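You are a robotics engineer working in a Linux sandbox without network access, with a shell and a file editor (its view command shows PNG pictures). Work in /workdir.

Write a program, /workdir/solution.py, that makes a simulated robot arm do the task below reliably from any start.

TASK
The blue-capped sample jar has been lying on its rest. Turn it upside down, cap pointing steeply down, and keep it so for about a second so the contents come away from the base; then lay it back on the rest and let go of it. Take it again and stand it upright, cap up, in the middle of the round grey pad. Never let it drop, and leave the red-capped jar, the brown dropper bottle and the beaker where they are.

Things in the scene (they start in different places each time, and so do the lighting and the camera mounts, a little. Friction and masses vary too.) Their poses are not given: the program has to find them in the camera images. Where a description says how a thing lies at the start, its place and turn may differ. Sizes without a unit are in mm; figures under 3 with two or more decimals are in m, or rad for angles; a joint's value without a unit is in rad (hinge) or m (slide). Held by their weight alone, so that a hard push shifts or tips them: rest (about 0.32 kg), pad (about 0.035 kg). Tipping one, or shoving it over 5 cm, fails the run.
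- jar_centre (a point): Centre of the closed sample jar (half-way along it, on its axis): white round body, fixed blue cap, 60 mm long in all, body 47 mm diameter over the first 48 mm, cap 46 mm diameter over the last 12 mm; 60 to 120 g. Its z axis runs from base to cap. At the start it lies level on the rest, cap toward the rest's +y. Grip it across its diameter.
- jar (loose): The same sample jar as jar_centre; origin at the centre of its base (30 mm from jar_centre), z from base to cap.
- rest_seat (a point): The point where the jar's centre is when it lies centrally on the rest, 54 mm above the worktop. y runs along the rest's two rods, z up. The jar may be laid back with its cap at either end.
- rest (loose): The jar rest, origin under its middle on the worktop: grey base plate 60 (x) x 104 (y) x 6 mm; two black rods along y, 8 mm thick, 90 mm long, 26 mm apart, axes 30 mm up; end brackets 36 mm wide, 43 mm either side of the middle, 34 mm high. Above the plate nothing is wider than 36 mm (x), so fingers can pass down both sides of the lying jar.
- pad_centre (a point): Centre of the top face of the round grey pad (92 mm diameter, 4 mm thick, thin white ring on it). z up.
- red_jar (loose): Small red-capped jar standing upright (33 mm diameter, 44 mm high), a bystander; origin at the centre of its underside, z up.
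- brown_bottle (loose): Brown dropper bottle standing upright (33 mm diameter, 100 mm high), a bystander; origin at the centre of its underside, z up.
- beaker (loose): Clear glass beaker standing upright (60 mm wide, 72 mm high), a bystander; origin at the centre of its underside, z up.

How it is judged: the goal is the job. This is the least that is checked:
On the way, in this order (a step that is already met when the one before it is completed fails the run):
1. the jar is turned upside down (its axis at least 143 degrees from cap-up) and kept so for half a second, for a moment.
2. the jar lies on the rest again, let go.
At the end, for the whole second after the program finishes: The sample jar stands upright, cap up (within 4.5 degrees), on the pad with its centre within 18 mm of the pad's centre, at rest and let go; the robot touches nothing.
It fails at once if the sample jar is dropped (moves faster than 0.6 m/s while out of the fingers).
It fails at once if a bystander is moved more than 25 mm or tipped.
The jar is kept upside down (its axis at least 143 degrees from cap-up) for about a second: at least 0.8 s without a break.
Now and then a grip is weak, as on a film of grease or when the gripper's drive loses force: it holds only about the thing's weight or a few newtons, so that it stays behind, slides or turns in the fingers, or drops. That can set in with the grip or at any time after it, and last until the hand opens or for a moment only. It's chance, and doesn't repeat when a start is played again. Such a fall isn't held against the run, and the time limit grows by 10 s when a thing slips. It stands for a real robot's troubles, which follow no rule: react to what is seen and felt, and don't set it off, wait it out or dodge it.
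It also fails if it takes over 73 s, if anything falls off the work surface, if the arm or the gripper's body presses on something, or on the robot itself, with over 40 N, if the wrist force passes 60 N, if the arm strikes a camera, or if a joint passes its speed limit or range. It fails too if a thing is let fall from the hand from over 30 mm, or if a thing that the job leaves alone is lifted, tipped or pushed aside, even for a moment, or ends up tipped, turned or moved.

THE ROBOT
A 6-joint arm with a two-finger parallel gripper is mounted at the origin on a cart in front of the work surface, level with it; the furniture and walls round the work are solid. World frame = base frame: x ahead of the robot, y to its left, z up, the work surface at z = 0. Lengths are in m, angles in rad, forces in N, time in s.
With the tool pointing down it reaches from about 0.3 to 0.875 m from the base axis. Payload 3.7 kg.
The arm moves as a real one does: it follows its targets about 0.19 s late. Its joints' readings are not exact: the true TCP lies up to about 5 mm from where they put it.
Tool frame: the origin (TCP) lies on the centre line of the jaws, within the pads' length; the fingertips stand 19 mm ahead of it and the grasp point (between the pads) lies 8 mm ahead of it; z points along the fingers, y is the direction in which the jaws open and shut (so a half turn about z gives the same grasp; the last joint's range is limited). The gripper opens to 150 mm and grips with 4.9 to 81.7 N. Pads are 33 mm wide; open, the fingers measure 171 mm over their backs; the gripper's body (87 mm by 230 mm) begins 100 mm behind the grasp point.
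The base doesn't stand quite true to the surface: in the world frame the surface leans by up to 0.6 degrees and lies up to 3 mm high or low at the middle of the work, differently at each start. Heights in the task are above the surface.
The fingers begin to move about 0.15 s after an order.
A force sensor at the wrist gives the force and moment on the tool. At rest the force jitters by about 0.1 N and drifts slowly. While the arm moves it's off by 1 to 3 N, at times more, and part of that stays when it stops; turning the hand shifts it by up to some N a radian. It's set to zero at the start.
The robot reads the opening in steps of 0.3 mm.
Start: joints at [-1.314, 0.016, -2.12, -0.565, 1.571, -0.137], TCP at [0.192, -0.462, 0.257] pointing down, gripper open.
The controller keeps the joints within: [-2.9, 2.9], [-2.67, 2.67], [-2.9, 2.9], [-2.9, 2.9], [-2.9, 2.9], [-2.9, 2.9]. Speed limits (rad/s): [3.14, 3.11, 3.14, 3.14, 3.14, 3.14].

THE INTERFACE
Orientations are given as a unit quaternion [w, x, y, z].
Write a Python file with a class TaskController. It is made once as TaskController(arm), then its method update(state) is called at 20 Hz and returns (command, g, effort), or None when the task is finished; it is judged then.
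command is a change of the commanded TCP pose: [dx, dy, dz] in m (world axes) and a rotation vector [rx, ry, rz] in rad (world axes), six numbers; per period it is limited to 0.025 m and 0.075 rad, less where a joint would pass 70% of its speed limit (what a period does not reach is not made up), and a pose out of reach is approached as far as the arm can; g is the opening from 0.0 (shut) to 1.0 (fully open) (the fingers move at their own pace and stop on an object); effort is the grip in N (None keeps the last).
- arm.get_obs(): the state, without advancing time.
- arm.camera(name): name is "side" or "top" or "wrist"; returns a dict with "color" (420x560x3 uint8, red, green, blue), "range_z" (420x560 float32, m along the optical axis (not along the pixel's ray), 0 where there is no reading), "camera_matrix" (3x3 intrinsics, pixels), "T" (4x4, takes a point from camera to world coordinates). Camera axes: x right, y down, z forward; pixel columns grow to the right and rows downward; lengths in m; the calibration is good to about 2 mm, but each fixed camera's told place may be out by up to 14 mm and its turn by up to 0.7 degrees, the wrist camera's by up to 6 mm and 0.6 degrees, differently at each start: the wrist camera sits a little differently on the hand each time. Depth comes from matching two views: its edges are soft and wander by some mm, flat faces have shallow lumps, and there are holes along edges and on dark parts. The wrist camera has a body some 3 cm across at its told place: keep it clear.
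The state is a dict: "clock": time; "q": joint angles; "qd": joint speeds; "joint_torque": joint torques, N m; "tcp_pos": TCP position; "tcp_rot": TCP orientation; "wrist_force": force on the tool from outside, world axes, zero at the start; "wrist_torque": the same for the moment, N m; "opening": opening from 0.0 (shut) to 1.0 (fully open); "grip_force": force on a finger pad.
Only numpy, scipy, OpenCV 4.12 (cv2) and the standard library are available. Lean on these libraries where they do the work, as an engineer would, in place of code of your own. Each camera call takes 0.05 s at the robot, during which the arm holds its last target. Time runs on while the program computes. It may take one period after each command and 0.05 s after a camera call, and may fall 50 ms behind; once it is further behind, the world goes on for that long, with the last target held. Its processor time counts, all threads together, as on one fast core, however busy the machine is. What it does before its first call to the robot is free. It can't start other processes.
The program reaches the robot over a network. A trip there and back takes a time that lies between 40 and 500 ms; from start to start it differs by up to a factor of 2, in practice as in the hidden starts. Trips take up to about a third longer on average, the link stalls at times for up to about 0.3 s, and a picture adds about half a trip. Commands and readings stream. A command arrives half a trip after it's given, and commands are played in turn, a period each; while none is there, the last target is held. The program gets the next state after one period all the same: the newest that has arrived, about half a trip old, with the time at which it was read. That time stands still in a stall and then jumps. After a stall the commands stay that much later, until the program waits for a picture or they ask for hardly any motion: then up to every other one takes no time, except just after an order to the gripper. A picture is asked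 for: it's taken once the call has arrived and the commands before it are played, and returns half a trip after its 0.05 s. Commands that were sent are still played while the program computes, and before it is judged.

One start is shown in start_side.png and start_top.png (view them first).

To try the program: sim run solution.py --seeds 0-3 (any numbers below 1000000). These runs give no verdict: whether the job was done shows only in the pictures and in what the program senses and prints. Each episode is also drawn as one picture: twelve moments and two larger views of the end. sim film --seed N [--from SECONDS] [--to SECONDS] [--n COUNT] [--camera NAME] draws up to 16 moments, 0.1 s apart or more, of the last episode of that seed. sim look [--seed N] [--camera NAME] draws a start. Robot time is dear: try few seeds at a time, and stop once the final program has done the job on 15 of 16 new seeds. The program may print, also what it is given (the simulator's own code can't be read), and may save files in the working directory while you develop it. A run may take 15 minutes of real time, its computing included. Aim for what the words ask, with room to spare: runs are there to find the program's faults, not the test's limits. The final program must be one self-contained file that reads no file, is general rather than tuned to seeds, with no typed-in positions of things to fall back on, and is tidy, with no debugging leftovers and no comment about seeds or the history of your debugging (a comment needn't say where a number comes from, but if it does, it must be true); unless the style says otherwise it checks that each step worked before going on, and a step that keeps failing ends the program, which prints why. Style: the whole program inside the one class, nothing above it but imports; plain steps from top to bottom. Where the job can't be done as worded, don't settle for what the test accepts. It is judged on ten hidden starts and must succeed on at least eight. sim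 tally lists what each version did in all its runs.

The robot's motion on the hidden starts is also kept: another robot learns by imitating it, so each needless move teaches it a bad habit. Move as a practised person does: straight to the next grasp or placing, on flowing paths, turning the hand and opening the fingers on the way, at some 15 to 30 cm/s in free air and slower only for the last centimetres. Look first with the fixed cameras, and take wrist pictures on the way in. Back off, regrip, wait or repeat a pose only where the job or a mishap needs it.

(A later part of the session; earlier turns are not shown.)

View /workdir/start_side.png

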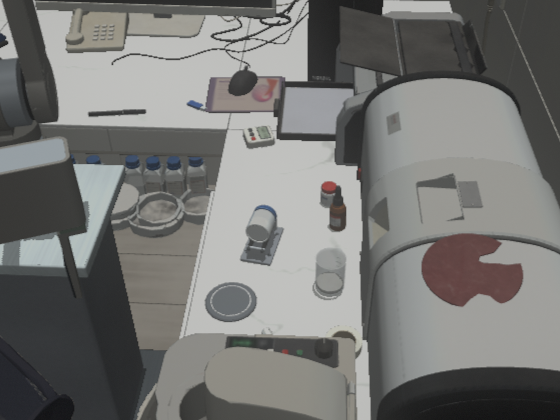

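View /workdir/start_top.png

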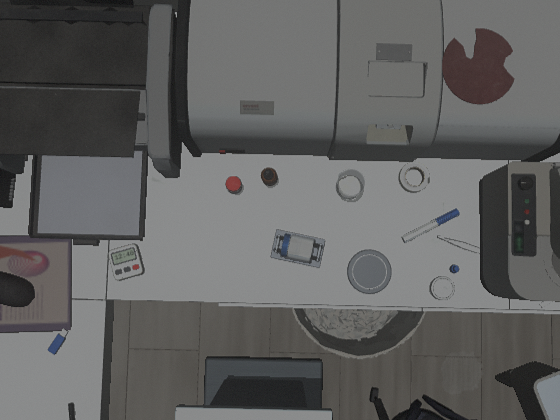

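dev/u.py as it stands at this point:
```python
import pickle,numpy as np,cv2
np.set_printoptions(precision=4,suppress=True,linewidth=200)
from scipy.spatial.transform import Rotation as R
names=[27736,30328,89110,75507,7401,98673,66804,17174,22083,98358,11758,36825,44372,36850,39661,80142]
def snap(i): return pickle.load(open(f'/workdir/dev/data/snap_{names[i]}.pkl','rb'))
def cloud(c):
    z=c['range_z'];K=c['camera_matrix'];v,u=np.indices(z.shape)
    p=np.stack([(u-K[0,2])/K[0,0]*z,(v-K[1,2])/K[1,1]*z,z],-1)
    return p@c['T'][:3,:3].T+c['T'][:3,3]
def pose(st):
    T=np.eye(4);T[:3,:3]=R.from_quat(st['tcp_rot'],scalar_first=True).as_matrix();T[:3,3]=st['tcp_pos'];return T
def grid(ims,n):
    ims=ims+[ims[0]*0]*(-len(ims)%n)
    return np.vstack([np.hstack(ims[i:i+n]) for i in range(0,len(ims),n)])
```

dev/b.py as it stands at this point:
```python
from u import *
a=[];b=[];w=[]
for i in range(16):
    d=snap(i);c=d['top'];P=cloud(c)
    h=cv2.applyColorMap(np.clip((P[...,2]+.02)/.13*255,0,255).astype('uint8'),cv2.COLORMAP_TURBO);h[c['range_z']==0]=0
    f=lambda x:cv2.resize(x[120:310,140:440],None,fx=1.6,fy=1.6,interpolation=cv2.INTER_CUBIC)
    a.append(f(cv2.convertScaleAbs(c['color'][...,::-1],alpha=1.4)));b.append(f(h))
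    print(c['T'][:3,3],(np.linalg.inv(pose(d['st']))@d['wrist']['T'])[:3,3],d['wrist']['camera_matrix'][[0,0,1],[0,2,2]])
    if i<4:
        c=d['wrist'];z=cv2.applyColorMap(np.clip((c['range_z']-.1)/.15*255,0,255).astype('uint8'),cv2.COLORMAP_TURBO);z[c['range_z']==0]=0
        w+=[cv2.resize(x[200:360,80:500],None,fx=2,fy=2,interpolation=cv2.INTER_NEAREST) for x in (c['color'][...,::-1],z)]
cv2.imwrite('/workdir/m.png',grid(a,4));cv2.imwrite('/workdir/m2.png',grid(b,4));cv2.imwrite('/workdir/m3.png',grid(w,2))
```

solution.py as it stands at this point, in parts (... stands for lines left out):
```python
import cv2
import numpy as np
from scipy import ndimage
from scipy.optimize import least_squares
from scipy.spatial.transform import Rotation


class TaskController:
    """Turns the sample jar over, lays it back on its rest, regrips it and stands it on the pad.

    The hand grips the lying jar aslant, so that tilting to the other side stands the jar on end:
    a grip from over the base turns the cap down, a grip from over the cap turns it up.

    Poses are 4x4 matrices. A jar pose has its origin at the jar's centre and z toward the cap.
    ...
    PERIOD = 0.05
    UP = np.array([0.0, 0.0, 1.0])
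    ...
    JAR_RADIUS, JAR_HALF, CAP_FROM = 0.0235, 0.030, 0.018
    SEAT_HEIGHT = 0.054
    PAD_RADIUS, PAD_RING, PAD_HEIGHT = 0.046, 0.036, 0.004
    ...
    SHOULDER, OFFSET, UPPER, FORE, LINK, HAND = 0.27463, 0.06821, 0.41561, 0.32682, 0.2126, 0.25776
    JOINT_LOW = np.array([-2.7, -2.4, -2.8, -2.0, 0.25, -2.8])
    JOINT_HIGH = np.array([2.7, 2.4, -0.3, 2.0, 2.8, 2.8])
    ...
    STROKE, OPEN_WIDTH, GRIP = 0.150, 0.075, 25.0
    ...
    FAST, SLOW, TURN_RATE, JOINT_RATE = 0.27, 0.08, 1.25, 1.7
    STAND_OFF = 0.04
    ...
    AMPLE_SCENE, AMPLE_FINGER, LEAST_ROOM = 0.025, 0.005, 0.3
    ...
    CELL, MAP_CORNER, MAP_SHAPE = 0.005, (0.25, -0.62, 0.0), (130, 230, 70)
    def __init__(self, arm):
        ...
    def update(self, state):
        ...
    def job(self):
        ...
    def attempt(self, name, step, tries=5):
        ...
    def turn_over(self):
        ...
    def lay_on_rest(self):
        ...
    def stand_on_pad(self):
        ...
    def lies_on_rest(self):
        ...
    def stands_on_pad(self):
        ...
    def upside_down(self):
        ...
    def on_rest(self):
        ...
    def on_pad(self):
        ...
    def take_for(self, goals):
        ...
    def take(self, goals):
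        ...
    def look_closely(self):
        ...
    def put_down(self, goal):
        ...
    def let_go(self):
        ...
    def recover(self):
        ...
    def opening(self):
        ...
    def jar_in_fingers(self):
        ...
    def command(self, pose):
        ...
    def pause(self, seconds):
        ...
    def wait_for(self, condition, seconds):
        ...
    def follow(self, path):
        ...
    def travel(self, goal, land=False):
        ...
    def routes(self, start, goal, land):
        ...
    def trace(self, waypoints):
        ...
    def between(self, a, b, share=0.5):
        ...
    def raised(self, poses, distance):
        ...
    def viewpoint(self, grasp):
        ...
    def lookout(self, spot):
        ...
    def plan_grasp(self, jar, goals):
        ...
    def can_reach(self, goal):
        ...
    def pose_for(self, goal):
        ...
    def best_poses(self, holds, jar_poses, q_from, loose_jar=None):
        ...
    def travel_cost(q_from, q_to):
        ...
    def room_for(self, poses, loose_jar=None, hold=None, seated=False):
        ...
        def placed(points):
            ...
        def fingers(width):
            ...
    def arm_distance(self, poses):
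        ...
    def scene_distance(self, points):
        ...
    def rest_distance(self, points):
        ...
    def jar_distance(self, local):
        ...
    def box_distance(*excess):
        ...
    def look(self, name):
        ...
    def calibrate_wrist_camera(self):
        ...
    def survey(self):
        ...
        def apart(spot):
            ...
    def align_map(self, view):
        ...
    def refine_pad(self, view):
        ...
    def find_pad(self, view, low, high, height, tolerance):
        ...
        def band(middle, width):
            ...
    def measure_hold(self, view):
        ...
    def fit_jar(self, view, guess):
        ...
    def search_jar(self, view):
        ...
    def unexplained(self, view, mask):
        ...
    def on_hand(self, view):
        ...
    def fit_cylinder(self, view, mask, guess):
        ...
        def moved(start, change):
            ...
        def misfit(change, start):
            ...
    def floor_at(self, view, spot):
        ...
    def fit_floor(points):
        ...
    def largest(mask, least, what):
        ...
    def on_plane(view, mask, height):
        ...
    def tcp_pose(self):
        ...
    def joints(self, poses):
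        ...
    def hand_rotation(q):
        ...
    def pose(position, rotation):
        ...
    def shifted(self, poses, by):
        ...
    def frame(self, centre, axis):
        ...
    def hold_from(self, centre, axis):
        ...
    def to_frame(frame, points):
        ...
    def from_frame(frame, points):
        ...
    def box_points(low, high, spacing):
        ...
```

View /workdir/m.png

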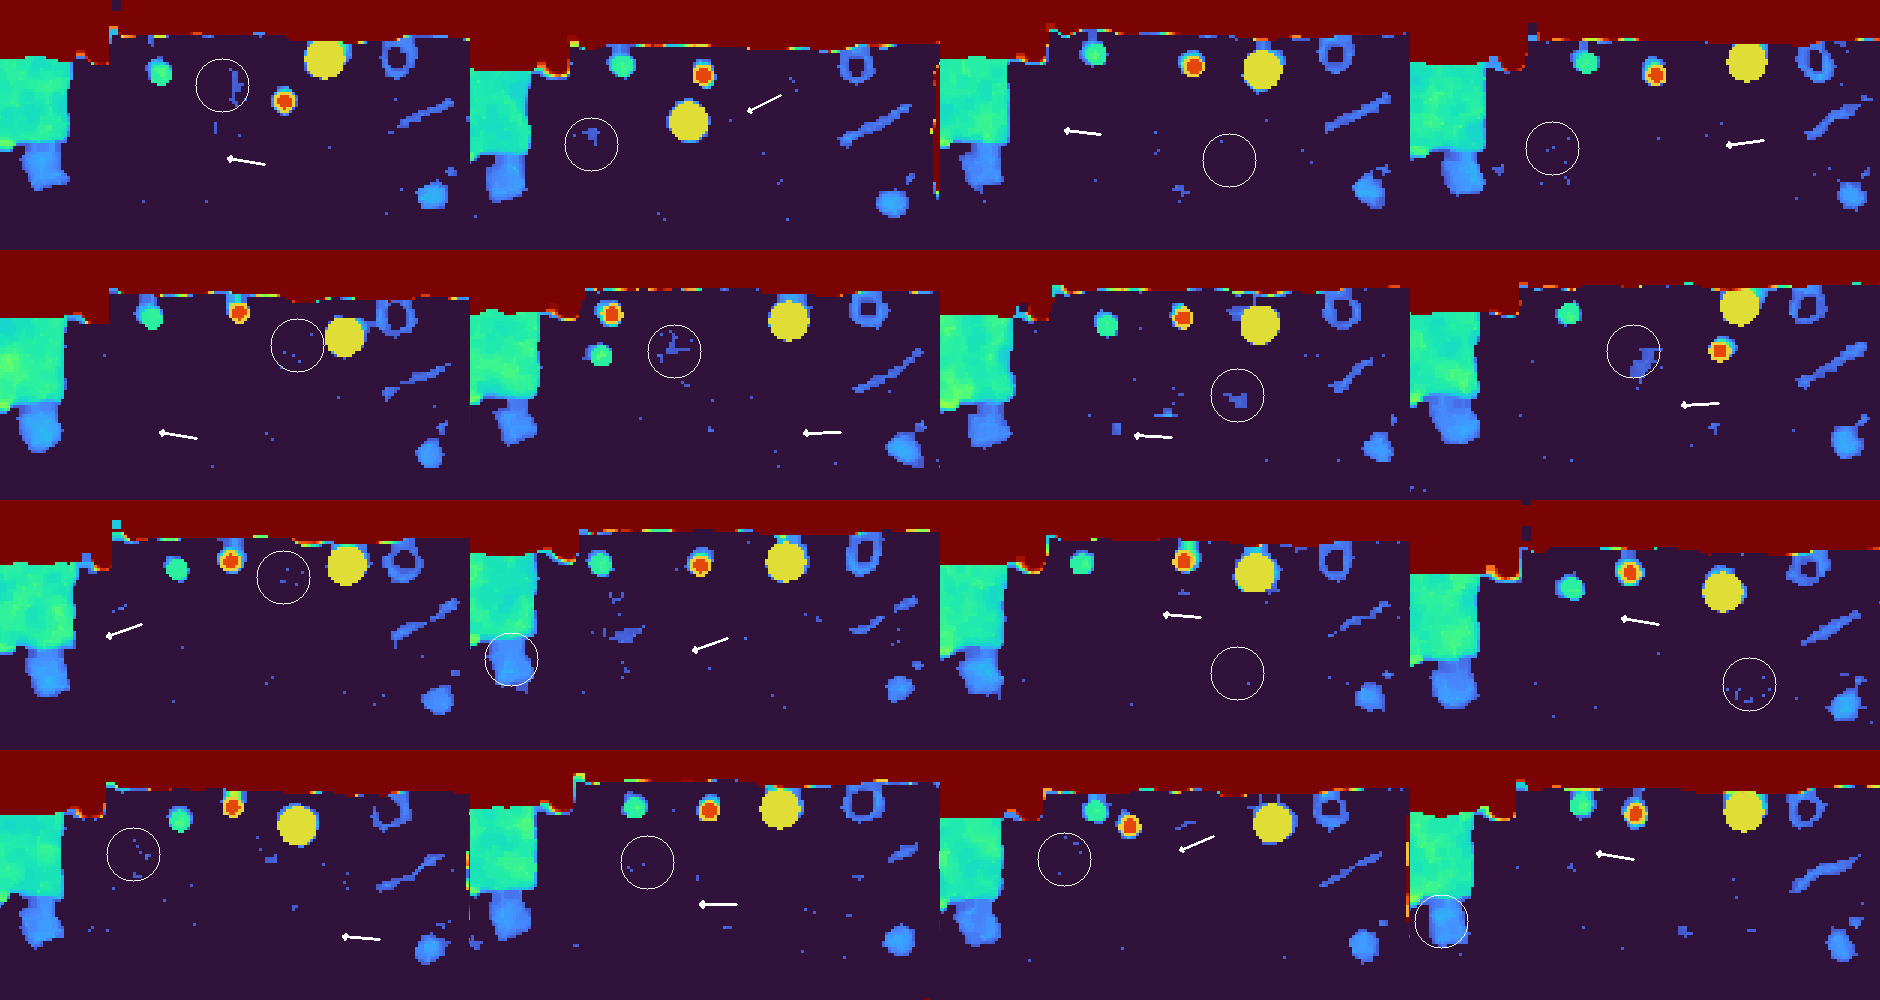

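```bash
cd /workdir; cat > dev/mk.py <<'E'
import sys
src=open('/workdir/solution.py').read().replace('class TaskController:','class Base:')
open(sys.argv[2],'w').write(src+'\n\n'+open(sys.argv[1]).read())
E
cat > dev/shape_tail.py <<'E'
import pickle
class TaskController(Base):
    def job(s):
        s.target=s.tcp_pose(); out=[]
        s.width=.075
        for p,lean,yaw in (((.45,-.05,.2),0,0),((.45,.0,.2),50,0),((.45,-.05,.17),-45,0),((.45,.1,.2),-75,0)):
            R=Rotation.from_euler('x',lean,degrees=True).as_matrix()@np.array([[0,-1,0],[-1,0,0],[0,0,-1.]])
            yield from s.follow(s.trace([(s.pose(np.array(p),R),.27)]))
            yield from s.pause(.6)
            d={n:s.arm.camera(n) for n in ('top','side','wrist')};d['st']=s.arm.get_obs();d['target']=s.target;out.append(d)
        pickle.dump(out,open('/workdir/dev/data/shape.pkl','wb'))
E
python3 dev/mk.py dev/shape_tail.py dev/shape.py; sim run dev/shape.py --seeds 3
cat > dev/e.py <<'E'
from u import *
D=pickle.load(open('/workdir/dev/data/shape.pkl','rb'))
cv2.imwrite('/workdir/m.png',grid([d[n]['color'][...,::-1] for n in('top','side','wrist') for d in D],4))
ims=[]
for d in D:
    T=pose(d['st']);print(d['st']['q'],T[:3,3]-d['target'][:3,3],R.from_matrix(T[:3,:3]@d['target'][:3,:3].T).as_rotvec())
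    im=np.full((1000,1000,3),255,'uint8');q=d['st']['q']
    def draw(a,b,o,s,col):
        u=(o[0]+a*s).astype(int);v=(o[1]-b*s).astype(int);k=(u>=0)&(u<1000)&(v>=0)&(v<1000);im[v[k],u[k]]=col
    for k in range(0,1000,50): im[k]=im[:,k]=(200,255,200)
    for n,col in(('top',(0,0,255)),('side',(255,0,0))):
        P=cloud(d[n])[d[n]['range_z']>0];P=P[(P[:,2]>.0)&(P[:,0]<.6)&(abs(P[:,1])<.36)&((P[:,2]>.11)|(P[:,0]<.3))]
        A=R.from_euler('z',-q[0]).apply(P);A=A[abs(A[:,1])<.25]
        draw(A[:,0],A[:,2],(100,750),1000,col);draw(A[:,0],A[:,1],(100,900),500,col)
        L=(P-T[:3,3])@T[:3,:3];L=L[(abs(L[:,0])<.12)&(abs(L[:,1])<.14)&(L[:,2]>-.4)]
        draw(L[:,0],-L[:,2],(850,400),1000,col);draw(L[:,1],-L[:,2],(850,900),1000,col)
    p=np.array([0,.27463])
    for l,a in((.41561,q[1]),(.32682,q[1]-q[2]),(.2126,q[1]-q[2]+q[3])):
        n=p+l*np.array([np.sin(a),np.cos(a)]);cv2.line(im,(int(100+p[0]*1e3),int(750-p[1]*1e3)),(int(100+n[0]*1e3),int(750-n[1]*1e3)),(0,0,0));p=n
    ims.append(im)
cv2.imwrite('/workdir/m2.png',grid(ims,2))
E
python3 dev/e.py
```

View /workdir/m.png

View /workdir/m2.png

```text
seed 3: ran (12.87 s)
  peaks (forces smoothed over 0.04 s; joint_speed as a share of its limit): {'wrist_N': 0.95, 'joint_speed': 0.53}
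seed 3 drawn, picture: /workdir/pics/film_18_3.png
1 run
[-0.2619  0.0115 -2.3476 -0.7885  1.569   1.3089] [ 0.0001 -0.0005  0.0007] [-0.0018  0.0003  0.    ]
[-0.5529  0.1302 -2.1281 -0.1297  2.2794  0.8067] [ 0.0001 -0.0005  0.0007] [-0.0018  0.0002  0.0002]
[ 0.1395  0.2669 -2.4183 -0.9755  0.7934  1.7674] [ 0.0001 -0.0005  0.0007] [-0.0018  0.0002 -0.0002]
[ 0.5388  0.4956 -1.6749  0.4929  0.5929  2.7356] [ 0.0001 -0.0005  0.0007] [-0.0018  0.     -0.0003]
```

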